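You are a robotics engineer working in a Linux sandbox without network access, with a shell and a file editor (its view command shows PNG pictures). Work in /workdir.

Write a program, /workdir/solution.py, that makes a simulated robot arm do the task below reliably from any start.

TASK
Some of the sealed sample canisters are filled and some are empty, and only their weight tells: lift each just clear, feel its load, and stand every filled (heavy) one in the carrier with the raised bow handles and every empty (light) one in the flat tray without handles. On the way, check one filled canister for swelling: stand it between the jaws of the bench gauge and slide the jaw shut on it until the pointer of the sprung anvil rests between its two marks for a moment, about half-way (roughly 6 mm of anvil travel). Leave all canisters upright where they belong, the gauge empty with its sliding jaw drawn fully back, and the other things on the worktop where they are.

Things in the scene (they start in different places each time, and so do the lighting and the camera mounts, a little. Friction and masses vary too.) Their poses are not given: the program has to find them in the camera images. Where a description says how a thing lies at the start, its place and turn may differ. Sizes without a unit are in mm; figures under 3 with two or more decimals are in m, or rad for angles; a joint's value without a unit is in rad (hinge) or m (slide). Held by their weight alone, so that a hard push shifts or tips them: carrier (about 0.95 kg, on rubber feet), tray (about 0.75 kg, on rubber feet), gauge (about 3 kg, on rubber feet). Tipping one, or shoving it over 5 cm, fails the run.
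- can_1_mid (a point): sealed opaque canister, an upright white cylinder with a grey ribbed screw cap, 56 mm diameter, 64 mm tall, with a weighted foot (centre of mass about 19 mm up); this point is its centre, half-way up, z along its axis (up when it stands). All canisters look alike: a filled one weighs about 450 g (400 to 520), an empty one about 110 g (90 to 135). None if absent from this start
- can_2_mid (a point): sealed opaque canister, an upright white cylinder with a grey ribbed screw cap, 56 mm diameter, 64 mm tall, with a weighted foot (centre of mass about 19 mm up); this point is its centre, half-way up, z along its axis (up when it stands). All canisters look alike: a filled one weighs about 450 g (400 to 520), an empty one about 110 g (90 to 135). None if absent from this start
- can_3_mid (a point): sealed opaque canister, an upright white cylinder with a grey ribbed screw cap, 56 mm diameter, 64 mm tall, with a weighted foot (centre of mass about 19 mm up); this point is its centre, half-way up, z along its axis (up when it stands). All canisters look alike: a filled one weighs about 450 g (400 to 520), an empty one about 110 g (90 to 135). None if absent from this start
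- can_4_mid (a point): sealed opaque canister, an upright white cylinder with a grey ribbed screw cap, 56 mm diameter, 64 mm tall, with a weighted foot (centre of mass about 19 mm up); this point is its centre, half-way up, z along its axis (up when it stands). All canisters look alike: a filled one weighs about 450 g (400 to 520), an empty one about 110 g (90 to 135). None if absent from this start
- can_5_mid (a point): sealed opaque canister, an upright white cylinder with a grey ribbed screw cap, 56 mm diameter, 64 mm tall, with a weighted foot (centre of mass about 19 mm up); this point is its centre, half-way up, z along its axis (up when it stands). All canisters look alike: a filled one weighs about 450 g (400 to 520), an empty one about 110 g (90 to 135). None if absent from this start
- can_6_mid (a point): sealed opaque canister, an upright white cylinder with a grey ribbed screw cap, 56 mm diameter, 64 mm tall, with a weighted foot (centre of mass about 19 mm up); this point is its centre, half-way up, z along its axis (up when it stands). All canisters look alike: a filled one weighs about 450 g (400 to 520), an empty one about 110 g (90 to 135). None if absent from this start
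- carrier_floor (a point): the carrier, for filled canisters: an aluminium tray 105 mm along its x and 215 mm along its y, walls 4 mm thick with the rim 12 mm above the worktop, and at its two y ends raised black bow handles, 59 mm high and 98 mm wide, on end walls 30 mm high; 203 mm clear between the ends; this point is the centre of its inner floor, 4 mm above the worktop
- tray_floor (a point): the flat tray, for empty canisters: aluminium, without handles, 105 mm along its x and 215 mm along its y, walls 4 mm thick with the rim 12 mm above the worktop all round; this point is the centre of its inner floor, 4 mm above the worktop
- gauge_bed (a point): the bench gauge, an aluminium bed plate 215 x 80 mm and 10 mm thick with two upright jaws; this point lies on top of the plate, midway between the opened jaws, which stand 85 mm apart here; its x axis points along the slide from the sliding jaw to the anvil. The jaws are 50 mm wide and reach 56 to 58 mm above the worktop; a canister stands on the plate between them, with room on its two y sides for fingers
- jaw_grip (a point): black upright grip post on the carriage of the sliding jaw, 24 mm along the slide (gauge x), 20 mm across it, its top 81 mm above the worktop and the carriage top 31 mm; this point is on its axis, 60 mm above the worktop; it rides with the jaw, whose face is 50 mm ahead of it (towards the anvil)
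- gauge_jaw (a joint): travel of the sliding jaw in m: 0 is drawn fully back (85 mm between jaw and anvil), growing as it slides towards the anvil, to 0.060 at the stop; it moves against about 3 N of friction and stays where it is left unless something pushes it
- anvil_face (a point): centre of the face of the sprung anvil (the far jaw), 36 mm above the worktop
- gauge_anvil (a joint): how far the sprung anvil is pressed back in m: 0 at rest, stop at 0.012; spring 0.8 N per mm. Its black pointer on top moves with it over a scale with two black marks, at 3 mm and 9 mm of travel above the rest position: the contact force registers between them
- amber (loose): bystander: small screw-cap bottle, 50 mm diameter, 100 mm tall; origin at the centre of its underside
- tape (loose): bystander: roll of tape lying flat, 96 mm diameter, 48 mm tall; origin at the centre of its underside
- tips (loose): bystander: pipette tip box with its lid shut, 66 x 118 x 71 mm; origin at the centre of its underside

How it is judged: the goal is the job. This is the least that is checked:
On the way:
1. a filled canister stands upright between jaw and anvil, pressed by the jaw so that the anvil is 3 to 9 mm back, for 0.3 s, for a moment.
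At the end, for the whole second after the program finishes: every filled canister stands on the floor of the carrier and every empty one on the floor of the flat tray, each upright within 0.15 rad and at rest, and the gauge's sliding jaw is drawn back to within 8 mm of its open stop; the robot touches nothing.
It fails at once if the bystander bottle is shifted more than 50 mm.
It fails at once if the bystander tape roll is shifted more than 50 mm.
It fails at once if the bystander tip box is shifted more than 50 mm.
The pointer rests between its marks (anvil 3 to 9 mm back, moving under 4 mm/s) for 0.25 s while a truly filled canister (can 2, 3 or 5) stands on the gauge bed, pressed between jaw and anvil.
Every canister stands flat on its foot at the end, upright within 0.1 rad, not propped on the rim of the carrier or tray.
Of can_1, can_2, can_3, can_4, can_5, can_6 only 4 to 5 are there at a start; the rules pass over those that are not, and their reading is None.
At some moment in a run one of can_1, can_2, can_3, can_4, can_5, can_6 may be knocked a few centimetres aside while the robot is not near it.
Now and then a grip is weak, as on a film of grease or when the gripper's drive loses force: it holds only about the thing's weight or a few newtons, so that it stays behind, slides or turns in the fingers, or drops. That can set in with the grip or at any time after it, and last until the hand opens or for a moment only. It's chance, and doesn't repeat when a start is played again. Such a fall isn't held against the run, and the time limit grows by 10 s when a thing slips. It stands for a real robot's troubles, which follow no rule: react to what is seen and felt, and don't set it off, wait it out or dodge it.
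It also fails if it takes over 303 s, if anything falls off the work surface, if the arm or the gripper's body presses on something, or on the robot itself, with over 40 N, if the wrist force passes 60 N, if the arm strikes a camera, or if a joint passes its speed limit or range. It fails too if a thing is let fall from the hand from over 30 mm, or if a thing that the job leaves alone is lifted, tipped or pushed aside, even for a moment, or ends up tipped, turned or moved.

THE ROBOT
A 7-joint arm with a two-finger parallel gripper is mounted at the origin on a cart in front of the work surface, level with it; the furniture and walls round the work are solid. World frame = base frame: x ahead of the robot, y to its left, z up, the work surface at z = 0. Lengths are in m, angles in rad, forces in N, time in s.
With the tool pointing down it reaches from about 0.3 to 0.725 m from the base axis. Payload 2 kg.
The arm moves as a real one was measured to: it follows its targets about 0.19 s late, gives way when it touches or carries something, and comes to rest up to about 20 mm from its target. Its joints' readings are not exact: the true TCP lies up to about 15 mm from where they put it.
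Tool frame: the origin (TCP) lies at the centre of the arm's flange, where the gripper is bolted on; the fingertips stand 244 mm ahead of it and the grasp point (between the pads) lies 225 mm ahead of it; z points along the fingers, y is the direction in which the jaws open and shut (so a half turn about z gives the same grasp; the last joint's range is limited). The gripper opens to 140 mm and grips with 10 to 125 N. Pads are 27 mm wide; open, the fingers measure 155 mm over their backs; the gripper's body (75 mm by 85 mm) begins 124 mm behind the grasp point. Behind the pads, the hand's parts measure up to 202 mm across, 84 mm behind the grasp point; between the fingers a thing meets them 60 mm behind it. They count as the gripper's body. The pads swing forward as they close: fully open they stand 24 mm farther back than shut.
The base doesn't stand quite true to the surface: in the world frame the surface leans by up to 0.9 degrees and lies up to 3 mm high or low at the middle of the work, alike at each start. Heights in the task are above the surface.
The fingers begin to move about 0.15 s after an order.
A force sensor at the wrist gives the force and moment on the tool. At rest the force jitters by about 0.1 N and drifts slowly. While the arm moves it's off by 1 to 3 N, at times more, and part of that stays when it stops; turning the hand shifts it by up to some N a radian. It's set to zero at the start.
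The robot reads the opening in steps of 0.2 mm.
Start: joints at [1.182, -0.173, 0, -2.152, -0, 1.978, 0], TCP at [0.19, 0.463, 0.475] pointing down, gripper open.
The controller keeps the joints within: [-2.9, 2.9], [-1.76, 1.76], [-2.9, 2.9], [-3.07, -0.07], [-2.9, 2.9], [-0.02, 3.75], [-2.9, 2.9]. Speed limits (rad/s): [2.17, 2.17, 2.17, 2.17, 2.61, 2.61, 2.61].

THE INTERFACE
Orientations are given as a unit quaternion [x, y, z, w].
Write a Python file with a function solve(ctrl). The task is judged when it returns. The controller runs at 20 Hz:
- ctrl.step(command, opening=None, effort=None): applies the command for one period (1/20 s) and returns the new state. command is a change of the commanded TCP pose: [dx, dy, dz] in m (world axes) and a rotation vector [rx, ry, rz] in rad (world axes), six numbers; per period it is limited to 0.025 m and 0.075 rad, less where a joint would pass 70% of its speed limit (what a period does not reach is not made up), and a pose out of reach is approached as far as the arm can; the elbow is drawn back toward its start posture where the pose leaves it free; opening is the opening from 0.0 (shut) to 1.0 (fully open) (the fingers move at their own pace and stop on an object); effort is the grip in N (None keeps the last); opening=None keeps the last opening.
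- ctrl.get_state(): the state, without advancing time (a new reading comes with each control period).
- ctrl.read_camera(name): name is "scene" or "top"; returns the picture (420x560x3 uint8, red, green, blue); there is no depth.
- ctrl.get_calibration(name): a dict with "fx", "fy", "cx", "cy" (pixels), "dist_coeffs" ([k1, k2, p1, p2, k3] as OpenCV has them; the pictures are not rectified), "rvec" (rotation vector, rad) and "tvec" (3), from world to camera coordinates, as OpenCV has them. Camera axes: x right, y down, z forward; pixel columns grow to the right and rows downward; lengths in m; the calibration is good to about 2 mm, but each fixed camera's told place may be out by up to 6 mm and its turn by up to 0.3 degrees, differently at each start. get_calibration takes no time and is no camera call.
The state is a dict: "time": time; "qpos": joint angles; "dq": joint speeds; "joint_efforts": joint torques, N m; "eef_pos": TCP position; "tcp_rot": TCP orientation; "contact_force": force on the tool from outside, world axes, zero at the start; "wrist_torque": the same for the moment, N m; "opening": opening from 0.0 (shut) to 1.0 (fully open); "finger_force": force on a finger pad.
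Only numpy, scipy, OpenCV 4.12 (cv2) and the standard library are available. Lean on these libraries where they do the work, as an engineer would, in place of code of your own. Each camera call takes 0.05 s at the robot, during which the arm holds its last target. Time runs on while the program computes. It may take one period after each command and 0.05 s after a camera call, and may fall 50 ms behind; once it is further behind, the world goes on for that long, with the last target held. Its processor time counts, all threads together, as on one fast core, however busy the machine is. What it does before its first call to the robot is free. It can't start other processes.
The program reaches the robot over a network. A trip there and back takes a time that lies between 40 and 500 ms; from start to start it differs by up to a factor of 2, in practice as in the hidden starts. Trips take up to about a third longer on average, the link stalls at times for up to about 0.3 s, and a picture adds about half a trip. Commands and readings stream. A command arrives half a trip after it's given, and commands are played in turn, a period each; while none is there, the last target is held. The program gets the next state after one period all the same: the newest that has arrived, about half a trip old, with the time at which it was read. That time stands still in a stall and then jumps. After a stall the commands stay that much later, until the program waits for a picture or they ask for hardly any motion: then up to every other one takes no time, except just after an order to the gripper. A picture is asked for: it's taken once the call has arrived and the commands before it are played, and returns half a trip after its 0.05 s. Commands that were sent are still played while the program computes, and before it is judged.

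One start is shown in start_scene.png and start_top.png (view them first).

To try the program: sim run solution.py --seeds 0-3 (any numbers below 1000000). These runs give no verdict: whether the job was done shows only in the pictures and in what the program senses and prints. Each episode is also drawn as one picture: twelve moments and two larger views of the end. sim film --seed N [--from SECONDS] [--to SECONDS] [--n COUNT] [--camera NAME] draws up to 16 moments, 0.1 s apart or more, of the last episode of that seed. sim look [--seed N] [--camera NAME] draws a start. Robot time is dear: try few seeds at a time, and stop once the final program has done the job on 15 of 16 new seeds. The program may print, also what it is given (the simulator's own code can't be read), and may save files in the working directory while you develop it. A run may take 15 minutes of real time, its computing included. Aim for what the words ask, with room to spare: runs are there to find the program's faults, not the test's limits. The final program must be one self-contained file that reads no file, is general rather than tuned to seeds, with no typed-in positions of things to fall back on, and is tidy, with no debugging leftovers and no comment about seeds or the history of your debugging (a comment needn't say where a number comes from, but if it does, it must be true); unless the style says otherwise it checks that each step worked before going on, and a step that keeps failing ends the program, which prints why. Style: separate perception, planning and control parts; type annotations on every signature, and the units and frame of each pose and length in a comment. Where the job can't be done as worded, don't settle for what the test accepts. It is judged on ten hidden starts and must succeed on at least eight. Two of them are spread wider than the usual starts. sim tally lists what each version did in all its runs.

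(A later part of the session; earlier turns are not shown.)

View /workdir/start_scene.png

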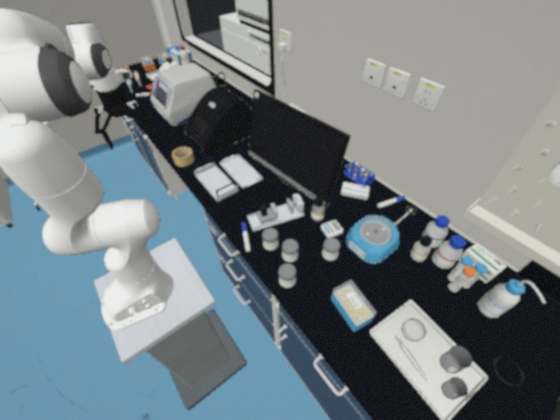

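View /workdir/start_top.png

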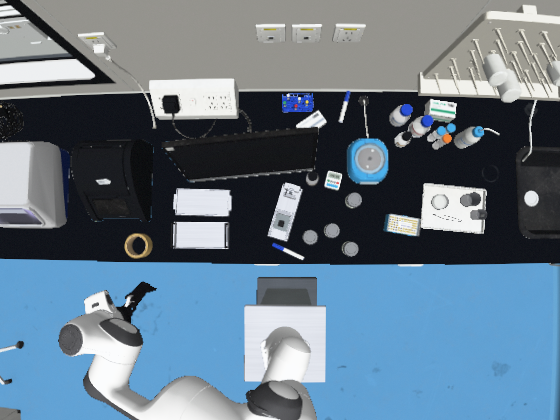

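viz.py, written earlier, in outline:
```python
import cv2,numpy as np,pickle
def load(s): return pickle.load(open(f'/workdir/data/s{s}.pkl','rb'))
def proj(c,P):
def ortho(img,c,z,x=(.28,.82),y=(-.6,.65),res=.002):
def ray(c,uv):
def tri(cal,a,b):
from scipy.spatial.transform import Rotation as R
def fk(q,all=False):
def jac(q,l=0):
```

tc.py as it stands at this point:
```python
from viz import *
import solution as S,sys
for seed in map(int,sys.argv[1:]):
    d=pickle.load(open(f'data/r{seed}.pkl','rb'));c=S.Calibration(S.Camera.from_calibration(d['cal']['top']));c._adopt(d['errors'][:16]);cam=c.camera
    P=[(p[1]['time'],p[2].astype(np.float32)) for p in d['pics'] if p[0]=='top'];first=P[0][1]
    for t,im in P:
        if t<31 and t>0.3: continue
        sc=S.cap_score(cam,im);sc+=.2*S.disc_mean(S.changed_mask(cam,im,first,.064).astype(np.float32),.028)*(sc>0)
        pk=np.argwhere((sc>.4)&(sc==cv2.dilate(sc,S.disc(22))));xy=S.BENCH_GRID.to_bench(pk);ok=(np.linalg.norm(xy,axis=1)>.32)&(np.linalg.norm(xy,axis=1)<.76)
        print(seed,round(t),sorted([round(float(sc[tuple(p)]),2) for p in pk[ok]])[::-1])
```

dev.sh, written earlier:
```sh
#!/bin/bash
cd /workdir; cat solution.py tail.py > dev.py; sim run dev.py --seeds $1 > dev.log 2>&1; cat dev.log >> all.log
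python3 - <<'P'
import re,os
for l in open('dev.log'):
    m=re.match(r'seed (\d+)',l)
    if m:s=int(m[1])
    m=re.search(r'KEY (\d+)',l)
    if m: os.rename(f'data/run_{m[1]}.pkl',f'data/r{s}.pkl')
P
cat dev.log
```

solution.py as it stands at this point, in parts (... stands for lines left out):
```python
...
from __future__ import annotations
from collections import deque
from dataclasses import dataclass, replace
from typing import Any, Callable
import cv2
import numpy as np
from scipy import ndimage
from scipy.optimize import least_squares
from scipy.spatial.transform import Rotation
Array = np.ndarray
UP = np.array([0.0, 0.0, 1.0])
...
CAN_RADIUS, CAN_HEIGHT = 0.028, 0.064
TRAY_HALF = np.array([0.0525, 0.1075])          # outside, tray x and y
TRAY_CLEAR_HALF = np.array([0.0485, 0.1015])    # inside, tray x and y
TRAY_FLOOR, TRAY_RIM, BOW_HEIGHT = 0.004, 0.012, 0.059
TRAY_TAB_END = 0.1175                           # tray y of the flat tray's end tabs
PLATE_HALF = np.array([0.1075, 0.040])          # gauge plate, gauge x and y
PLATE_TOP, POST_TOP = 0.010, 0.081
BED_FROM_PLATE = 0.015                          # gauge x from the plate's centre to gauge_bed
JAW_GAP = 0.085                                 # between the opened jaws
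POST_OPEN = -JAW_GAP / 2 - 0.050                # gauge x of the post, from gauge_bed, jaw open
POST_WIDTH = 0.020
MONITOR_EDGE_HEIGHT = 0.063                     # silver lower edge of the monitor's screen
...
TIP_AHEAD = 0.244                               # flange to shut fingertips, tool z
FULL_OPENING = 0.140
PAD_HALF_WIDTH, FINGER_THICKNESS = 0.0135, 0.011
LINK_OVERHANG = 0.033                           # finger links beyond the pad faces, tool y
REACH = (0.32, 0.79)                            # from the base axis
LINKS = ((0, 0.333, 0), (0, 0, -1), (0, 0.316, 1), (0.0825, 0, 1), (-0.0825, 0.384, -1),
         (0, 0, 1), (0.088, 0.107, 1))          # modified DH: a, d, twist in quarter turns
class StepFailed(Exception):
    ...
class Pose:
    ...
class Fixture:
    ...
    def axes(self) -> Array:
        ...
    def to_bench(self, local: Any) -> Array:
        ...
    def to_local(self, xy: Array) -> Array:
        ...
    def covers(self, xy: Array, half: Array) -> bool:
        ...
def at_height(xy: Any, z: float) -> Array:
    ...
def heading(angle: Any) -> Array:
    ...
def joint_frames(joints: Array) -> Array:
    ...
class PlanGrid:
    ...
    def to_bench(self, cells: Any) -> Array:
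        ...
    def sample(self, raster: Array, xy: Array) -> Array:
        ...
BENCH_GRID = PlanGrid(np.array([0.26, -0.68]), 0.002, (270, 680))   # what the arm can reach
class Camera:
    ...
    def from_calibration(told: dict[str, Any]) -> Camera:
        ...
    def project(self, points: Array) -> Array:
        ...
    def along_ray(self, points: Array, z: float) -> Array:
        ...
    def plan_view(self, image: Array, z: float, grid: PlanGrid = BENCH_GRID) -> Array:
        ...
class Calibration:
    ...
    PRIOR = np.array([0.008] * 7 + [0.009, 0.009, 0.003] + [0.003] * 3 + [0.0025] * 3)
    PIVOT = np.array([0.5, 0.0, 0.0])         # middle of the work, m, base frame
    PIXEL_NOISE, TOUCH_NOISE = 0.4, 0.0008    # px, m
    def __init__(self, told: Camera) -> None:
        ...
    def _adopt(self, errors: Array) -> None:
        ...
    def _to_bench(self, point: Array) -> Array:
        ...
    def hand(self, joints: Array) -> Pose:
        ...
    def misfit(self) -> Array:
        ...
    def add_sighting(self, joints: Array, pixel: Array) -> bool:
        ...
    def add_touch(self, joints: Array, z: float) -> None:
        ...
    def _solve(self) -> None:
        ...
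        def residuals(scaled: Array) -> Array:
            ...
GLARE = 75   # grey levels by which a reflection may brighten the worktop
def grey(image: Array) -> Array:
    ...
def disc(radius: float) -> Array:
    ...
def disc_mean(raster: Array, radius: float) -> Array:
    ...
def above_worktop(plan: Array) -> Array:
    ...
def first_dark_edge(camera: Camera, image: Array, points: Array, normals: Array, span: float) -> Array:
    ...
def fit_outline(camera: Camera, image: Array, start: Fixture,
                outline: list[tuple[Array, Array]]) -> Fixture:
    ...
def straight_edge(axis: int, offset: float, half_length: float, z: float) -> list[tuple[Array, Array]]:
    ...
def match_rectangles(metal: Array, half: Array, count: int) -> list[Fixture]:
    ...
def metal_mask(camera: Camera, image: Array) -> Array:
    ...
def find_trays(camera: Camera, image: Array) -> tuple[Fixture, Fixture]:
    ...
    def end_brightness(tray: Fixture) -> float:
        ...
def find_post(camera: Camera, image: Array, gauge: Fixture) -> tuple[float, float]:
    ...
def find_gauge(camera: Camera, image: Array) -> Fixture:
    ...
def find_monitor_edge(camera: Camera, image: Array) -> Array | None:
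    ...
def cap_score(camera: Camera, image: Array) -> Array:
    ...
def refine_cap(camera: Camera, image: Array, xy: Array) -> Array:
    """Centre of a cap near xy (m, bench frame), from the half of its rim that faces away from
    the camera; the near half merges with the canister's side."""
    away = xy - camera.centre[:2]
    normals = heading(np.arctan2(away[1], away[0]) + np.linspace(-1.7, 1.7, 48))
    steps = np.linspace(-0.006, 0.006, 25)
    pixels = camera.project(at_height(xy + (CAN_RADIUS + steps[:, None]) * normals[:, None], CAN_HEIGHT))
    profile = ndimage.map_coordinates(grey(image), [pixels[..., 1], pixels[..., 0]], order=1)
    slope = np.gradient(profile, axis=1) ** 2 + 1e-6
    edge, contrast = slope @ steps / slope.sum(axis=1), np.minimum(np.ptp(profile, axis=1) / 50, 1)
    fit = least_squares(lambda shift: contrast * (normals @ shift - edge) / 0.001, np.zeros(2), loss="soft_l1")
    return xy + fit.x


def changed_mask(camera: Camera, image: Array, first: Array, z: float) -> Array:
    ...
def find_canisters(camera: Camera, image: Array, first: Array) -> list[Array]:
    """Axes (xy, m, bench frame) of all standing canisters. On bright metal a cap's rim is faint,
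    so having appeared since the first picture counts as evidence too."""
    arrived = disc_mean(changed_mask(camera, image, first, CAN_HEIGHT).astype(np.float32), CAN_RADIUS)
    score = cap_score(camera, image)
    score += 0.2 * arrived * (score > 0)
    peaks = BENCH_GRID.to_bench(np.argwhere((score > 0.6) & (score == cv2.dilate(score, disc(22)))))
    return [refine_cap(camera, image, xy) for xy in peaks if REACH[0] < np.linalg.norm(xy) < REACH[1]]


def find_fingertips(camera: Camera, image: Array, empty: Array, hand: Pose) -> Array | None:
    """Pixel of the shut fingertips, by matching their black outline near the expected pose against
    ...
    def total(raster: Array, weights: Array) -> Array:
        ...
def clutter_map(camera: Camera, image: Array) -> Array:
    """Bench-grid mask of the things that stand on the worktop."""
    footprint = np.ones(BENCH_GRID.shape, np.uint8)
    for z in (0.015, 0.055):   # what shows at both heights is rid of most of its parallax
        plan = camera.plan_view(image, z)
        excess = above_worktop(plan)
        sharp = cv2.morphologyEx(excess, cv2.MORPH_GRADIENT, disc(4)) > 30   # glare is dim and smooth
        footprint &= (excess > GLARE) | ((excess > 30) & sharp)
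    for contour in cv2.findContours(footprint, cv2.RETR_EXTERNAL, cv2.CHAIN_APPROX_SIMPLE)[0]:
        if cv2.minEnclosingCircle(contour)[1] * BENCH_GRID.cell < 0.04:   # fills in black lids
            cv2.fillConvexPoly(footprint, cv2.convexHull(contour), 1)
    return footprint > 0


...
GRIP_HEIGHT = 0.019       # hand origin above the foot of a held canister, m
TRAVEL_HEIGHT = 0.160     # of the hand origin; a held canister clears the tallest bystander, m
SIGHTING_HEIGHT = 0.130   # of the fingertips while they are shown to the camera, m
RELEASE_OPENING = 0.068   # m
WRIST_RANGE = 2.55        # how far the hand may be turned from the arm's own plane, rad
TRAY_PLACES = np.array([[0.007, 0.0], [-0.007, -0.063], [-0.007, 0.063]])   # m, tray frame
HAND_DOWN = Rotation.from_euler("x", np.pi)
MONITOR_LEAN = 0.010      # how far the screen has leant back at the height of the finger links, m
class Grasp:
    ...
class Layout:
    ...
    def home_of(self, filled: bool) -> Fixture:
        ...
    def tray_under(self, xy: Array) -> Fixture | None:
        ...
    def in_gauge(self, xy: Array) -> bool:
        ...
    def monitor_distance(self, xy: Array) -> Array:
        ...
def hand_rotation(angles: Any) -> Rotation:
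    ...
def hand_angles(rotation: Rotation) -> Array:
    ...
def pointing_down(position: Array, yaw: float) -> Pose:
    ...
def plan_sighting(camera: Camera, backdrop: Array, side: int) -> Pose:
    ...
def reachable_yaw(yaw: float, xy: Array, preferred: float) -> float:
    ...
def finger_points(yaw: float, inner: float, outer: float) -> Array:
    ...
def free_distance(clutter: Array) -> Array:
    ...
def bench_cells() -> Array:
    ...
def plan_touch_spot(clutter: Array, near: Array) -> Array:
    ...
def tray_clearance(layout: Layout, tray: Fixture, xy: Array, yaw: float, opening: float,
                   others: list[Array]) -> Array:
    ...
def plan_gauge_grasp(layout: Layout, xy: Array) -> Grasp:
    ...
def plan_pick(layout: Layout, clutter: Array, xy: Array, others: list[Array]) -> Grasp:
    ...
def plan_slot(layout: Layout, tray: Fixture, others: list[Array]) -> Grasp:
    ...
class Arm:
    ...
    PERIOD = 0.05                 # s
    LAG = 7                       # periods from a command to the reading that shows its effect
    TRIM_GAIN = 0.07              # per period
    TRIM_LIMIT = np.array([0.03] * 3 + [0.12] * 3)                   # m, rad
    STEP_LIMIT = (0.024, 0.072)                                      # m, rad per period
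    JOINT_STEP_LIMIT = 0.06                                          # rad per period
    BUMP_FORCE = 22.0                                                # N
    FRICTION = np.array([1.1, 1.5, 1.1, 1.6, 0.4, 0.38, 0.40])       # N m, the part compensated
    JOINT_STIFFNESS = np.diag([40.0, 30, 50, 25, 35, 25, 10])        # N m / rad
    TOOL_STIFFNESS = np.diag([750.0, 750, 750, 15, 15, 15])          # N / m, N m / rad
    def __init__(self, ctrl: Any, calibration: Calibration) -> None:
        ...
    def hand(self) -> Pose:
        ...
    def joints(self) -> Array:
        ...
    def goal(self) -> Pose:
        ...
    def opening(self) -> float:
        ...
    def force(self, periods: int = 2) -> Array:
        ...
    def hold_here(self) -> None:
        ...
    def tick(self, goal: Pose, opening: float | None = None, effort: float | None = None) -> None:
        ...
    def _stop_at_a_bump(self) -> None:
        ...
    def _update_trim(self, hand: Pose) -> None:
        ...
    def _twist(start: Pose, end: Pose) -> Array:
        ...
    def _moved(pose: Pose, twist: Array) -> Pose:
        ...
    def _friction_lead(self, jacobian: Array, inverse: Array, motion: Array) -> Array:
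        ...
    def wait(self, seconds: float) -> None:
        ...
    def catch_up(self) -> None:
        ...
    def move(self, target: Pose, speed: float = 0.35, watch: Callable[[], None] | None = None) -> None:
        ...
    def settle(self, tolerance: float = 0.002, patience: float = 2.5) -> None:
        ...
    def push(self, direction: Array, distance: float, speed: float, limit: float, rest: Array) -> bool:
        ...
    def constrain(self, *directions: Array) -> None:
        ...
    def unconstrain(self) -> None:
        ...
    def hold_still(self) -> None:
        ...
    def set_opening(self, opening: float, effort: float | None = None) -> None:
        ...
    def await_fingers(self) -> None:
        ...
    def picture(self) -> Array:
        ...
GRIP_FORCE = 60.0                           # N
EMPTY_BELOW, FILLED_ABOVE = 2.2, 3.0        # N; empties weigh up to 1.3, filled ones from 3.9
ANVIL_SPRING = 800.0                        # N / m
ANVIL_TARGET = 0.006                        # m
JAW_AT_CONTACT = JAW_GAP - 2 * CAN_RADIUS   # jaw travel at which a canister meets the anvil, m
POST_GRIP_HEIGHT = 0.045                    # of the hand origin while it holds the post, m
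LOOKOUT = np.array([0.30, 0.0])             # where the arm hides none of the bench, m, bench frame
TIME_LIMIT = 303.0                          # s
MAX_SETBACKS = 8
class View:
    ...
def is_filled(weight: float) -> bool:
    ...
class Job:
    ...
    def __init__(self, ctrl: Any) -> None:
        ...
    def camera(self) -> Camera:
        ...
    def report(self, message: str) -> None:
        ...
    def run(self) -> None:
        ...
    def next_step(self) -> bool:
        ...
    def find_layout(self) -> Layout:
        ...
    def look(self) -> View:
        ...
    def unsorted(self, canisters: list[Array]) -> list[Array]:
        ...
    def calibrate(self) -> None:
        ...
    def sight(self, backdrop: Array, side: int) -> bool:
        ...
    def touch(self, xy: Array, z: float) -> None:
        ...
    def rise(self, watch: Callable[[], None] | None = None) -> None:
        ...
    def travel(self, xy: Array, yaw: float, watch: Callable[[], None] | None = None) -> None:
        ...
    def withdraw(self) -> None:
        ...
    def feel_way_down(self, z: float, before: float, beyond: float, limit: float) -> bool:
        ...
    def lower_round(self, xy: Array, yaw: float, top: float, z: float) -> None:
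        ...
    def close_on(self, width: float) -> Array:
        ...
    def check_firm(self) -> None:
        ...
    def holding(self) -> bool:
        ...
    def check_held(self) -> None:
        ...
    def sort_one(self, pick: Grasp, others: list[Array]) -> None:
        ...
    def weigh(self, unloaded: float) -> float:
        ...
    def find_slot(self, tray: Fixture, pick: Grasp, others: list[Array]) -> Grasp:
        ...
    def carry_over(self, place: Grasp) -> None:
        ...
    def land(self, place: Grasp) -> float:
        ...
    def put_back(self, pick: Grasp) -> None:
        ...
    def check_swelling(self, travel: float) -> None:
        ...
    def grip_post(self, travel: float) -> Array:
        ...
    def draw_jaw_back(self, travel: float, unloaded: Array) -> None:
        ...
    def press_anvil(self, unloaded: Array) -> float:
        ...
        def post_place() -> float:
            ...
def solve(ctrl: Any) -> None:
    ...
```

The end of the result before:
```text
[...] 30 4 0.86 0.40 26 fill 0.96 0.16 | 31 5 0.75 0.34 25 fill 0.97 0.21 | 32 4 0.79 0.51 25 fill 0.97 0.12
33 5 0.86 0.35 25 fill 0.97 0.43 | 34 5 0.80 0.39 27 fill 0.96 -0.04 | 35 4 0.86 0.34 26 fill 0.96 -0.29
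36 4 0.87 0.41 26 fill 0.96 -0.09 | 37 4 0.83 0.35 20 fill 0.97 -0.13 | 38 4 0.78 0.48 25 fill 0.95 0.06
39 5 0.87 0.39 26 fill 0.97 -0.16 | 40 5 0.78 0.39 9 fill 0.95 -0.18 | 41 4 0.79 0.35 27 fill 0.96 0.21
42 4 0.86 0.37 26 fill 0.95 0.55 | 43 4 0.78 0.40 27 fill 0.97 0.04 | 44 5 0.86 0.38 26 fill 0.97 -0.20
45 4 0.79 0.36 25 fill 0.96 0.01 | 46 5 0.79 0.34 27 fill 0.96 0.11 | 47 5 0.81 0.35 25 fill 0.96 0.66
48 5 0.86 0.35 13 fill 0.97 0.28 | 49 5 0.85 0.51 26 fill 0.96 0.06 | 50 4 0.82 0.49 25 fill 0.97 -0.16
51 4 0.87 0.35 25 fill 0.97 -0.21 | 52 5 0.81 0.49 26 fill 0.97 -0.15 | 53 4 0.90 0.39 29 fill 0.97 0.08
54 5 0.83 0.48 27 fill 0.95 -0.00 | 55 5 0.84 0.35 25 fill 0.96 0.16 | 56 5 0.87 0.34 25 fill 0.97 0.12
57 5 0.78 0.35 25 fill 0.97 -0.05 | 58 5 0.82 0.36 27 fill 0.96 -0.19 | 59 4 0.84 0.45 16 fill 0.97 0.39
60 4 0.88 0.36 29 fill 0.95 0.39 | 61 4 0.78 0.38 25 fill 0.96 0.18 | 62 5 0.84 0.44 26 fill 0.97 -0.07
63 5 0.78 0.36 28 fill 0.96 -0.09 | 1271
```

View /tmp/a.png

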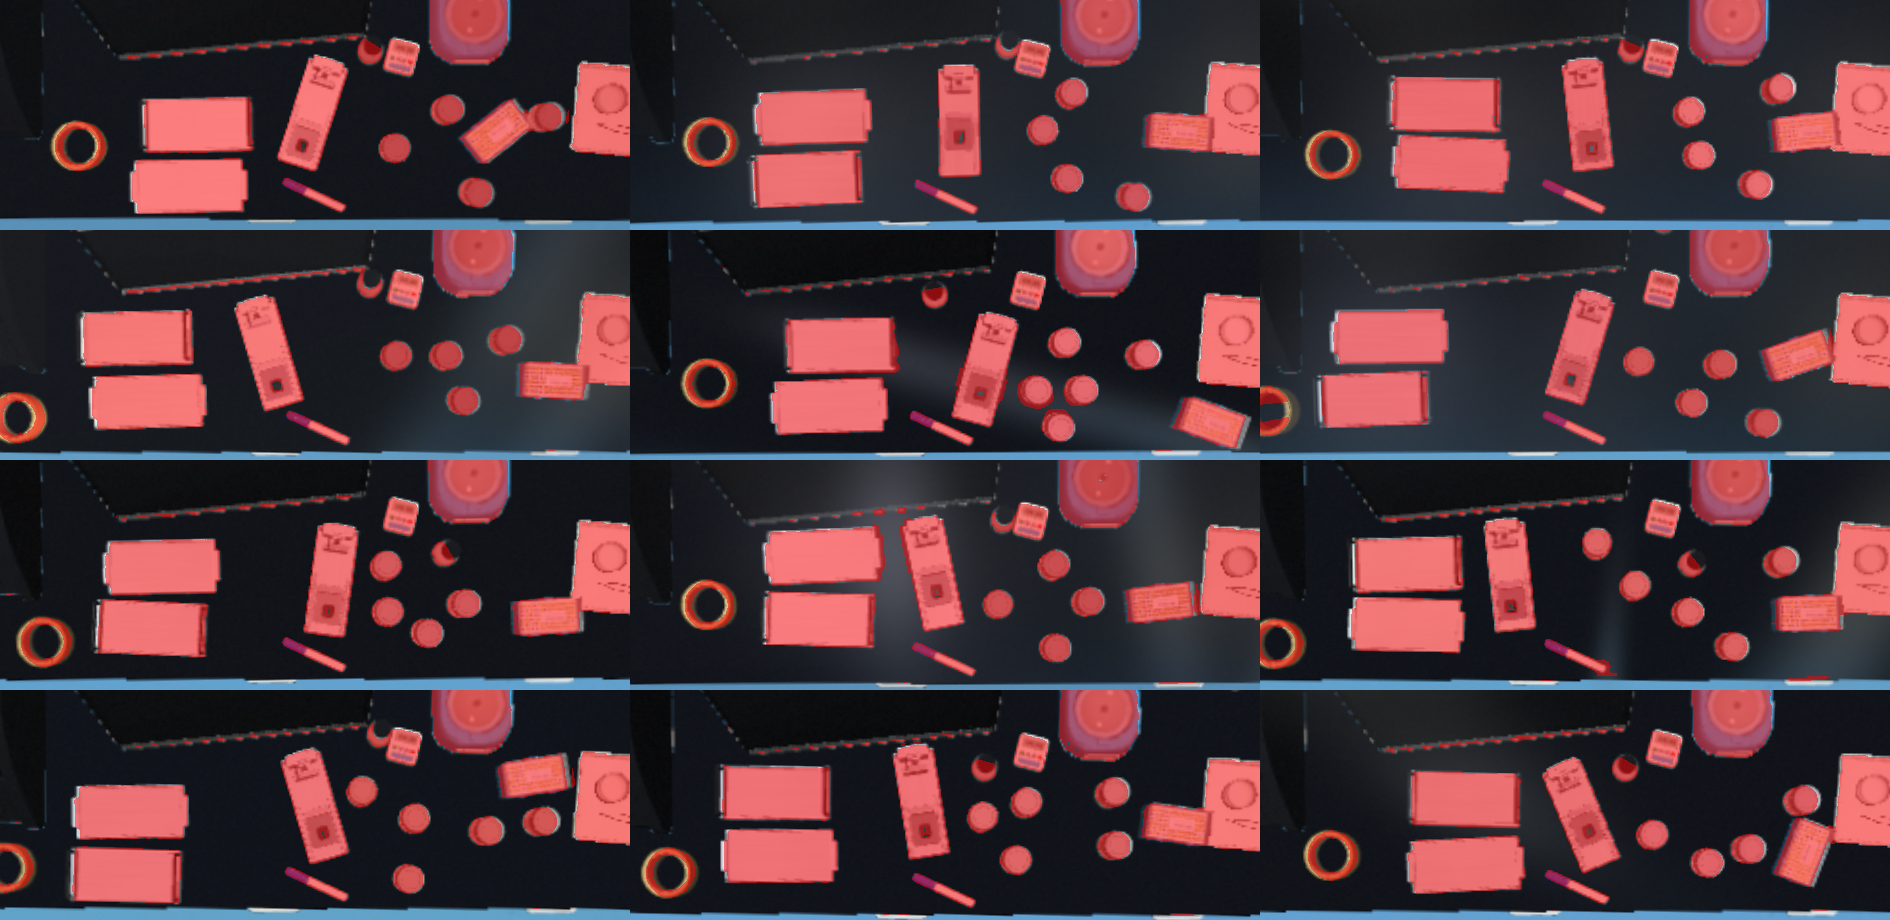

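```bash
cd /workdir; python3 - <<'E'
s=open('solution.py').read()
a='''        if cv2.minEnclosingCircle(contour)[1] * BENCH_GRID.cell < 0.04:   # fills in black lids
            cv2.fillConvexPoly(footprint, cv2.convexHull(contour), 1)
'''
assert a in s
s=s.replace(a,'''        centre, radius = cv2.minEnclosingCircle(contour)
        if radius * BENCH_GRID.cell < 0.035:   # a bottle with a black lid shows only as a crescent
            cv2.circle(footprint, (round(centre[0]), round(centre[1])), round(radius), 1, cv2.FILLED)
''')
open('solution.py','w').write(s)
E
./dev.sh 47,51,40,57 | grep -v -E "KEY|errors"| cut -c1-170; python3 res.py 47 51 40 57 | grep -o "place.*"
```

```text
seed 47: ran (203.49 s, 3.02 s of it while the program computed)
  peaks (forces smoothed over 0.04 s; joint_speed as a share of its limit): {'wrist_N': 11.19, 'joint_speed': 0.57}
  printed:
      30.7 s  calibrated; 5 canisters
    q3 [-0.15 -0.16 -0.15 -0.43 -0.12] misfit 5 [ 0.7  0.  -0.7 -0.1 -0.1 -0.3  0.1  1.   0.3 -0.4  0.1  0. ]
      33.0 look n=5 jaw=4.8 placed-err=[] [[386, -165], [433, -54], [446, -292], [507, -355], [590, -412]]
      48.1 look n=5 jaw=-0.7 placed-err=[] [[386, -165], [433, -54], [446, -292], [507, -355], [590, -412]]
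      66.4 s  4.6 N: stood in the gauge
      78.6 s  anvil pressed back 5.3 mm, by its force
      88.0 look n=5 jaw=-0.7 placed-err=[('gauge', [13.6, -10.7])] [[386, -165], [433, -54], [507, -355], [541, 157], [590, -412]]
     110.2 s  4.8 N: stood in the carrier
     112.1 look n=5 jaw=-0.7 placed-err=[[3.6, 1.8]] [[386, -165], [401, 372], [433, -54], [507, -355], [590, -412]]
     133.6 s  1.1 N: stood in the flat tray
     135.8 look n=5 jaw=-0.7 placed-err=[[3.4, 1.3]] [[386, -165], [401, 372], [433, -54], [507, -355], [532, 394]]
     156.9 s  0.9 N: stood in the flat tray
     158.9 look n=5 jaw=-0.7 placed-err=[[2.6, -5.6]] [[401, 372], [433, -54], [507, -355], [515, 325], [532, 394]]
     177.1 s  4.5 N: stood in the carrier
     179.1 look n=5 jaw=-0.7 placed-err=[[2.6, -1.9]] [[389, 306], [401, 372], [507, -355], [515, 325], [532, 394]]
     199.5 s  4.4 N: stood in the carrier
     201.6 look n=5 jaw=-0.7 placed-err=[[1.4, -2.6]] [[381, 431], [389, 306], [402, 372], [515, 325], [532, 393]]
     201.6 s  done
seed 51: ran (178.57 s, 2.46 s of it while the program computed)
  peaks (forces smoothed over 0.04 s; joint_speed as a share of its limit): {'wrist_N': 12.44, 'joint_speed': 0.61}
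  printed:
      30.0 s  calibrated; 4 canisters
    q3 [-0.19 -0.2  -0.15 -0.34 -0.11] misfit 5 [ 0.3  0.1 -0.1  0.1 -0.1 -0.5 -0.6  1.4  0.9 -1.1  0.1 -0. ]
      32.1 look n=4 jaw=13.6 placed-err=[] [[407, -347], [434, -260], [509, -318], [572, -387]]
      45.8 look n=4 jaw=0.0 placed-err=[] [[407, -347], [434, -260], [509, -318], [572, -387]]
      65.0 s  4.5 N: stood in the gauge
      78.0 s  anvil pressed back 5.3 mm, by its force
      86.6 look n=4 jaw=0.0 placed-err=[('gauge', [13.1, 0.8])] [[407, -347], [434, -260], [520, -72], [634, -410]]
     105.4 s  4.3 N: stood in the carrier
     107.1 look n=4 jaw=0.0 placed-err=[[3.2, 1.2]] [[407, -347], [434, -260], [477, 293], [634, -410]]
     126.0 s  4.6 N: stood in the carrier
     128.0 look n=4 jaw=0.0 placed-err=[[4.3, -2.1]] [[407, -347], [462, 228], [477, 293], [634, -410]]
     148.9 s  4.1 N: stood in the carrier
     150.9 look n=4 jaw=0.0 placed-err=[[2.1, -0.2]] [[460, 355], [462, 228], [481, 292], [634, -410]]
     173.2 s  1.2 N: stood in the flat tray
     176.6 look n=4 jaw=0.1 placed-err=[[1.9, 1.5]] [[460, 355], [462, 228], [481, 292], [601, 298]]
     176.6 s  done
seed 40: ran (197.04 s, 2.73 s of it while the program computed)
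  peaks (forces smoothed over 0.04 s; joint_speed as a share of its limit): {'wrist_N': 11.12, 'joint_speed': 0.56}
  printed:
      29.6 s  calibrated; 5 canisters
    q3 [-0.12 -0.16 -0.12 -0.22 -0.13] misfit 5 [ 0.1  0.1 -0.2 -0.5  0.2 -0.6 -0.3  0.5  0.   0.   0.1 -0. ]
      32.1 look n=5 jaw=24.9 placed-err=[] [[406, -297], [461, -232], [464, -326], [523, -480], [534, -164]]
      46.4 look n=5 jaw=-0.1 placed-err=[] [[406, -297], [461, -232], [464, -326], [523, -480], [534, -164]]
      64.8 s  4.8 N: stood in the gauge
      77.2 s  anvil pressed back 5.3 mm, by its force
      85.5 look n=5 jaw=-0.2 placed-err=[('gauge', [14.0, 0.5])] [[406, -297], [461, -232], [464, -326], [523, -480], [557, 3]]
     105.2 s  4.7 N: stood in the carrier
     107.0 look n=5 jaw=-0.1 placed-err=[[2.2, 0.4]] [[406, -297], [461, -232], [464, -326], [523, -480], [564, 264]]
     126.0 s  1.1 N: stood in the flat tray
     127.9 look n=5 jaw=-0.1 placed-err=[[2.7, 0.3]] [[406, -297], [434, 252], [464, -326], [523, -480], [564, 263]]
     148.2 s  4.1 N: stood in the carrier
     149.8 look n=5 jaw=-0.1 placed-err=[[2.9, 0.6]] [[434, 252], [464, -326], [523, -480], [553, 199], [564, 263]]
     169.9 s  5.1 N: stood in the carrier
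     172.2 look n=5 jaw=-0.1 placed-err=[[1.5, -3.0]] [[434, 252], [523, -480], [547, 323], [553, 199], [570, 263]]
     193.8 s  1.3 N: stood in the flat tray
     195.2 look n=5 jaw=-0.1 placed-err=[[3.2, -3.3]] [[419, 185], [434, 252], [547, 323], [552, 199], [570, 263]]
     195.2 s  done
seed 57: ran (205.0 s, 3.2 s of it while the program computed)
  peaks (forces smoothed over 0.04 s; joint_speed as a share of its limit): {'wrist_N': 12.35, 'joint_speed': 0.52}
  printed:
      30.1 s  calibrated; 5 canisters
    q3 [-0.18 -0.2  -0.19 -0.34 -0.29] misfit 5 [ 0.3  0.5  0.1 -0.3 -0.3 -0.8 -0.2  0.5  0.3  0.1  0.1  0. ]
      32.7 look n=5 jaw=5.6 placed-err=[] [[364, -430], [425, -224], [447, -102], [454, -338], [526, -238]]
      46.0 look n=5 jaw=-0.7 placed-err=[] [[364, -430], [425, -224], [447, -102], [454, -338], [526, -238]]
      50.6 s  setback: the fingers met something on their way down
      54.2 look n=5 jaw=-0.7 placed-err=[] [[364, -430], [386, -272], [447, -102], [454, -338], [526, -238]]
      71.5 s  4.3 N: stood in the gauge
      83.8 s  anvil pressed back 5.7 mm, by its force
      93.3 look n=5 jaw=-0.7 placed-err=[('gauge', [14.7, -0.9])] [[364, -430], [447, -102], [454, -338], [526, -238], [563, -10]]
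     113.2 s  4.9 N: stood in the carrier
     115.3 look n=5 jaw=-0.7 placed-err=[[1.7, 0.6]] [[364, -430], [447, -102], [454, -338], [526, -238], [570, 322]]
     135.9 s  1.3 N: stood in the flat tray
     137.7 look n=5 jaw=-0.6 placed-err=[[3.0, 0.6]] [[447, -102], [454, 336], [454, -338], [526, -238], [570, 322]]
     158.5 s  4.8 N: stood in the carrier
     160.7 look n=5 jaw=-0.7 placed-err=[[2.7, 0.2]] [[447, -102], [454, 336], [526, -238], [559, 258], [570, 322]]
     180.9 s  4.0 N: stood in the carrier
     183.5 look n=5 jaw=-0.7 placed-err=[[2.6, -2.9]] [[447, -101], [454, 336], [559, 258], [561, 383], [571, 322]]
     201.4 s  1.1 N: stood in the flat tray
     203.1 look n=5 jaw=-0.7 placed-err=[[2.5, -1.8]] [[442, 269], [454, 336], [559, 258], [561, 383], [571, 322]]
     203.1 s  done
seed 40 drawn, picture: /workdir/pics/film_88_40.png
seed 47 drawn, picture: /workdir/pics/film_88_47.png
seed 51 drawn, picture: /workdir/pics/film_88_51.png
seed 57 drawn, picture: /workdir/pics/film_88_57.png
4 run
place [541.2 156.9] yaw 0.66 r [16.5 -0. ] corr [16.1 -0.3] q3 -0.09 0.07
place [401.4 372.2] yaw -1.53 r [2.3 2.7] corr [2.4 0.5] q3 -0.00 0.04
place [531.9 393.8] yaw -1.57 r [2.7 2.4] corr [2.7 0.8] q3 -0.09 0.05
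place [515.  324.9] yaw -1.57 r [ 1.7 -3.6] corr [ 1.7 -5.8] q3 -0.15 0.07
place [389. 306.] yaw -1.53 r [ 0.5 -0.9] corr [ 0.6 -2.4] q3 -0.12 0.11
place [380.7 431.1] yaw -1.53 r [ 0.6 -2.3] corr [ 0.6 -3.6] q3 -0.15 0.12
place [519.5 -71.8] yaw -0.21 r [12.6 -1.8] corr [12.2 -1.7] q3 -0.06 0.05
place [476.9 292.9] yaw -1.57 r [1.1 1.8] corr [1.1 0.4] q3 -0.04 0.08
place [461.9 227.6] yaw -1.57 r [ 3.  -1.5] corr [ 3.  -2.8] q3 -0.14 0.12
place [460.  355.5] yaw -1.57 r [ 1.3 -1.1] corr [ 1.3 -1.3] q3 -0.18 0.09
place [600.9 297.5] yaw 0.53 r [1.2 1. ] corr [1.3 1.1] q3 -0.07 0.06
place [556.7   3. ] yaw -0.18 r [12.9 -1.7] corr [13.1 -1.8] q3 -0.07 0.04
place [563.7 263.5] yaw -1.53 r [1.  3.4] corr [1.  1.6] q3 -0.03 0.03
place [433.7 251.9] yaw -1.58 r [ 1.4 -1.6] corr [ 1.4 -0.4] q3 -0.11 0.10
place [552.8 199.2] yaw -1.53 r [ 2.  -0.2] corr [2.  0.1] q3 -0.20 0.06
place [546.7 323.5] yaw -1.53 r [ 0.8 -3.7] corr [ 0.8 -3.5] q3 -0.13 0.08
place [419.4 184.6] yaw -1.59 r [ 2.1 -1.6] corr [ 2.1 -3.4] q3 -0.09 0.12
place [562.8 -10. ] yaw -0.05 r [11.3 -0.9] corr [12.9 -1. ] q3 -0.09 0.06
place [570.3 322.4] yaw -1.60 r [1.7 2.2] corr [1.7 0.6] q3 -0.03 0.03
place [453.7 335.7] yaw -1.53 r [ 2.2 -2. ] corr [ 2.1 -1. ] q3 -0.13 0.13
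place [559.3 258.4] yaw -1.60 r [2.1 0.5] corr [ 2.1 -0.2] q3 -0.15 0.06
place [561.3 383.2] yaw -1.60 r [ 1.7 -1.9] corr [ 1.6 -3.9] q3 -0.12 0.05
place [441.8 268.8] yaw -1.53 r [ 1.2 -2.3] corr [ 1.2 -2.6] q3 -0.11 0.10
```

```bash
cd /workdir; cat > tr.py <<'E'
from viz import *
import solution as S
rows=[]
for seed in (40,51,5,22):
    d=pickle.load(open(f'data/r{seed}.pkl','rb'));c=S.Calibration(S.Camera.from_calibration(d['cal']['top']));c._adopt(d['errors'][:16]);cam=c.camera
    P=[p[2].astype(np.float32) for p in d['pics'] if np.hypot(*p[1]['eef_pos'][:2])<.36 and abs(p[1]['eef_pos'][1])<.06];first=d['pics'][0][2].astype(np.float32);L=[]
    for im in (P[-3:-1] if seed in(40,51) else P[-2:] if seed==5 else P[-4:-2]):
        g=S.PlanGrid(np.array([.36,.14]),.0006,(460,440));v=cam.plan_view(im,.064,g).astype(np.uint8).copy()
        for xy in S.find_canisters(cam,im,first): cv2.circle(v,tuple(np.int32((xy-g.origin)[::-1]/.0006*16)),int(.028/.0006*16),(255,0,0),1,cv2.LINE_AA,4)
        L.append(v)
    rows.append(np.hstack(L))
cv2.imwrite('/tmp/a.png',np.vstack([np.hstack(rows[:2]),np.hstack(rows[2:])])[...,::-1])
E
python3 tr.py
```

View /tmp/a.png

```text
Traceback (most recent call last):
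  File "/workdir/tr.py", line 11, in <module>
    rows.append(np.hstack(L))
                ~~~~~~~~~^^^
ValueError: need at least one array to concatenate
```

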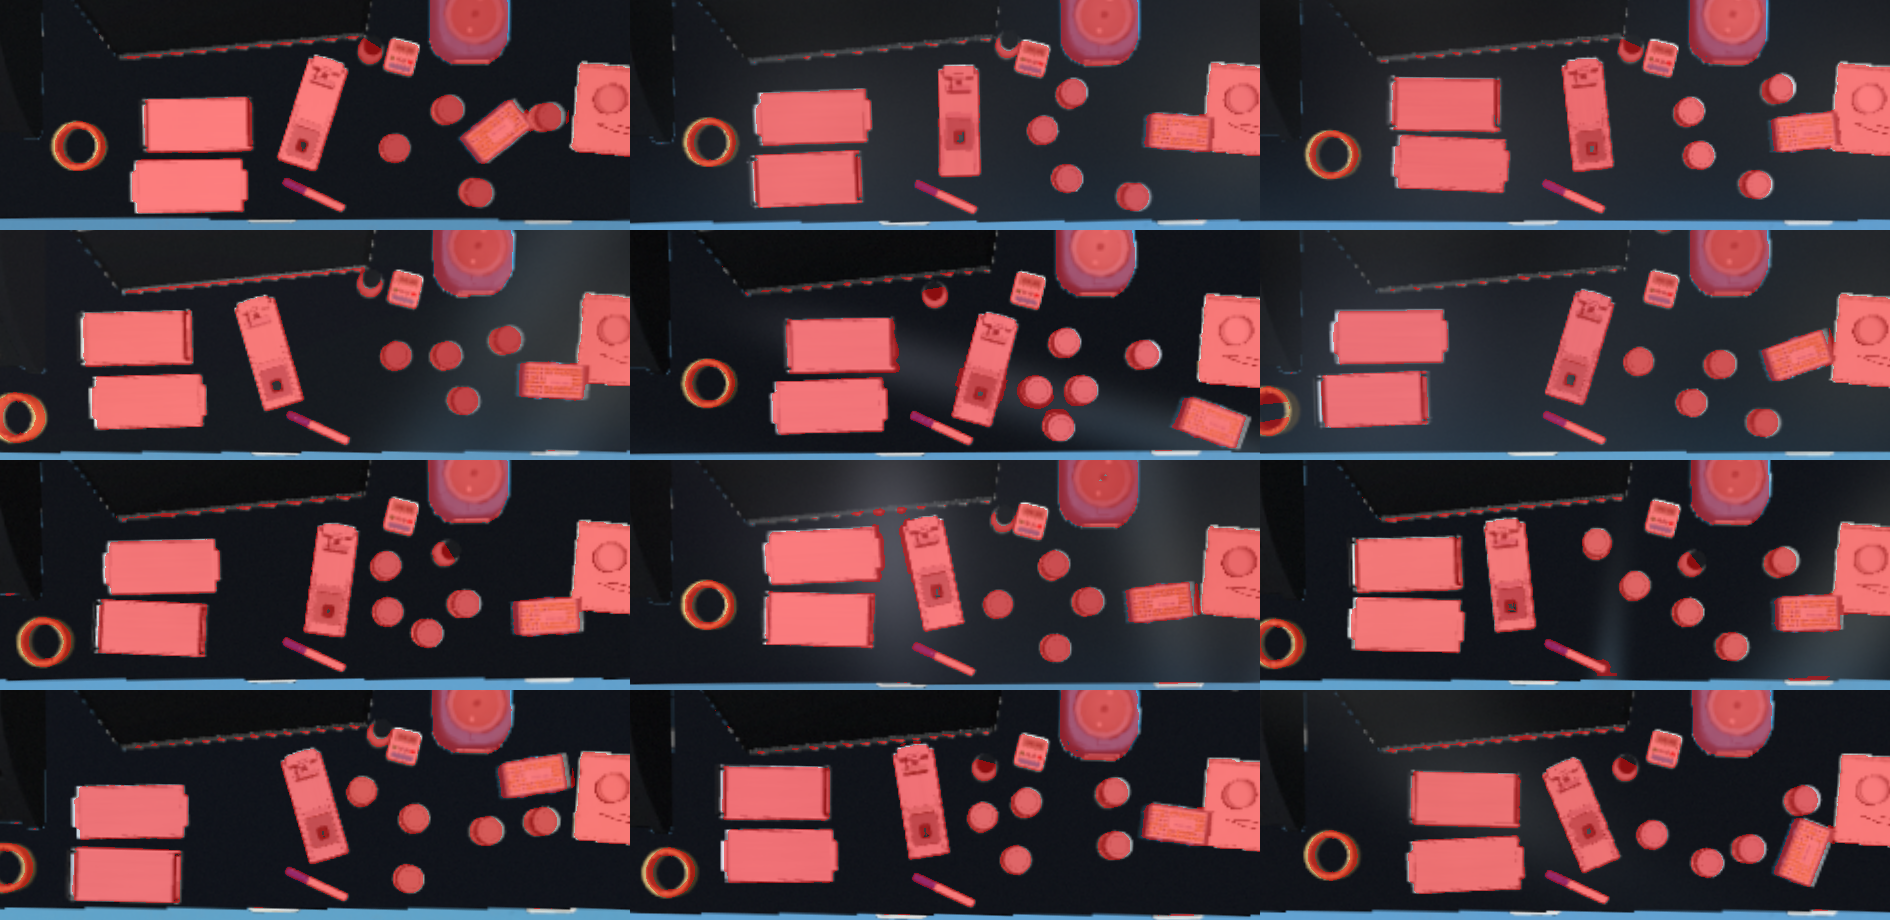

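```bash
cd /workdir; sed -i 's/(40,51,5,22)/(40,51,5,3)/; s/if seed==5 else P\[-4:-2\]//' tr.py; python3 tr.py
```

View /tmp/a.png

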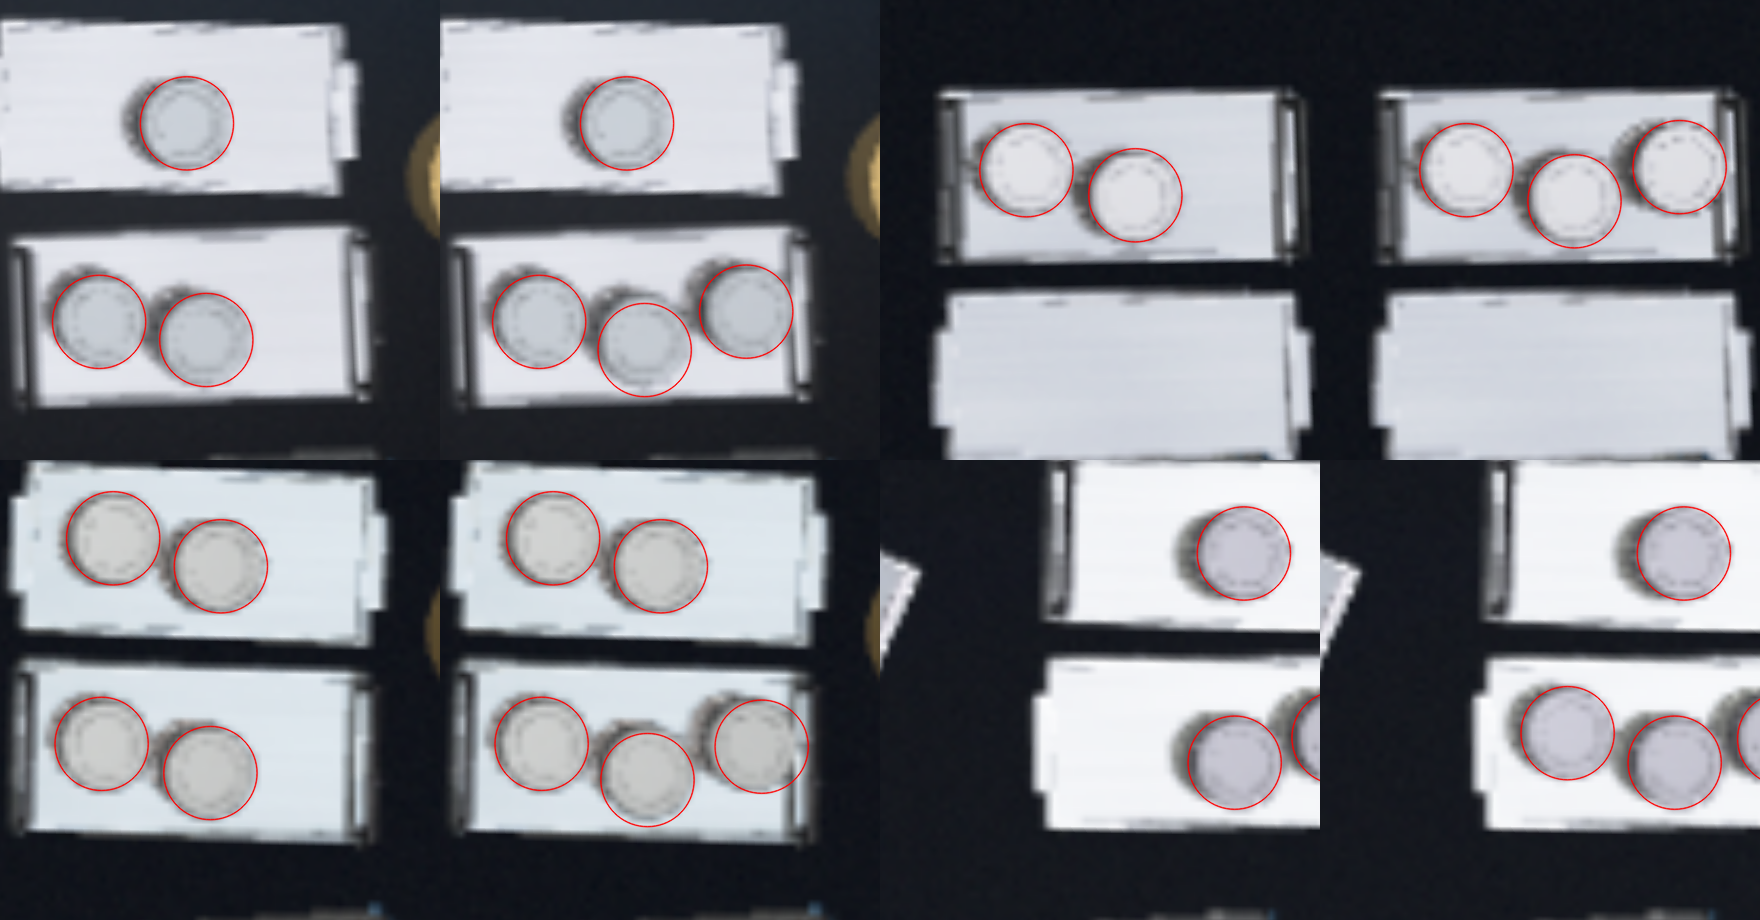

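```bash
cd /workdir; cp solution.py v2.py; python3 - <<'E'
s=open('solution.py').read()
def rep(a,b):
    global s
    assert s.count(a)==1,(s.count(a),a)
    s=s.replace(a,b)
rep('''    slope = np.gradient(profile, axis=1) ** 2 + 1e-6
    edge, contrast = slope @ steps / slope.sum(axis=1), np.minimum(np.ptp(profile, axis=1) / 50, 1)
''','''    slope = np.gradient(profile, axis=1) ** 2 + 1e-6
    edge = slope @ steps / slope.sum(axis=1)
    weight = np.minimum(np.ptp(profile, axis=1) / 20, 1) * (np.abs(edge) < 0.003)   # else another edge
''')
rep("lambda shift: contrast * (normals @ shift - edge) / 0.001, np.zeros(2), loss=\"soft_l1\")","lambda shift: np.append(weight * (normals @ shift - edge), shift) / 0.001,\n                        np.zeros(2), loss=\"soft_l1\")")
rep('''    peaks = BENCH_GRID.to_bench(np.argwhere((score > 0.6) & (score == cv2.dilate(score, disc(22)))))
    return [refine_cap(camera, image, xy) for xy in peaks if REACH[0] < np.linalg.norm(xy) < REACH[1]]
''','''    peaks = BENCH_GRID.to_bench(np.argwhere((score > 0.6) & (score == cv2.dilate(score, disc(22)))))
    around = np.mgrid[-5:6, -5:6].reshape(2, -1).T * BENCH_GRID.cell
    centres = [xy + np.average(around, axis=0, weights=np.clip(BENCH_GRID.sample(score, xy + around) - 0.45, 0, 0.2))
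               for xy in peaks if REACH[0] < np.linalg.norm(xy) < REACH[1]]
    return [refine_cap(camera, image, xy) for xy in centres]
''')
open('solution.py','w').write(s)
E
python3 tr.py; cat > tc.py <<'E'
from viz import *
import solution as S,v2
D={'old':[],'new':[]};dark=[];br=[]
for seed in (40,51,5,47,57,13,2,3,18,16,0,15):
    d=pickle.load(open(f'data/r{seed}.pkl','rb'));c=S.Calibration(S.Camera.from_calibration(d['cal']['top']));c._adopt(d['errors'][:16]);cam=c.camera
    P=[p[2].astype(np.float32) for p in d['pics'] if p[0]=='top' and np.hypot(*p[1]['eef_pos'][:2])<.36 and abs(p[1]['eef_pos'][1])<.06];first=d['pics'][0][2].astype(np.float32)
    r={n:[np.array(M.find_canisters(cam,im,first)) for im in P] for n,M in(('old',v2),('new',S))}
    for n in r:
        for a,b in zip(r[n],r[n][1:]):
            e=np.linalg.norm(a[:,None]-b[None],axis=2).min(1);D[n]+=list(e[e<.012])
    for a,b in zip(r['old'],r['new']): dark+=list((b-a)[a[:,1]<-.1]);br+=list((b-a)[a[:,1]>.15])
for n in D: print(n,np.sort(D[n])[::-1][:10].round(4)*1e3)
print(np.mean(dark,0)*1e3,np.abs(dark).max(0)*1e3,np.mean(br,0)*1e3,np.abs(br).max(0)*1e3)
E
python3 tc.py
```

View /tmp/a.png

```text
old [6.1 4.6 3.6 3.5 3.5 3.5 2.  1.5 1.5 0.8]
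new [3.6 2.2 1.5 1.5 1.4 1.3 1.1 1.1 0.9 0.6]
[0.01197197 0.04539776] [1.24924451 1.4622474 ] [0.09501082 0.49795444] [4.11920079 3.32937403]
```

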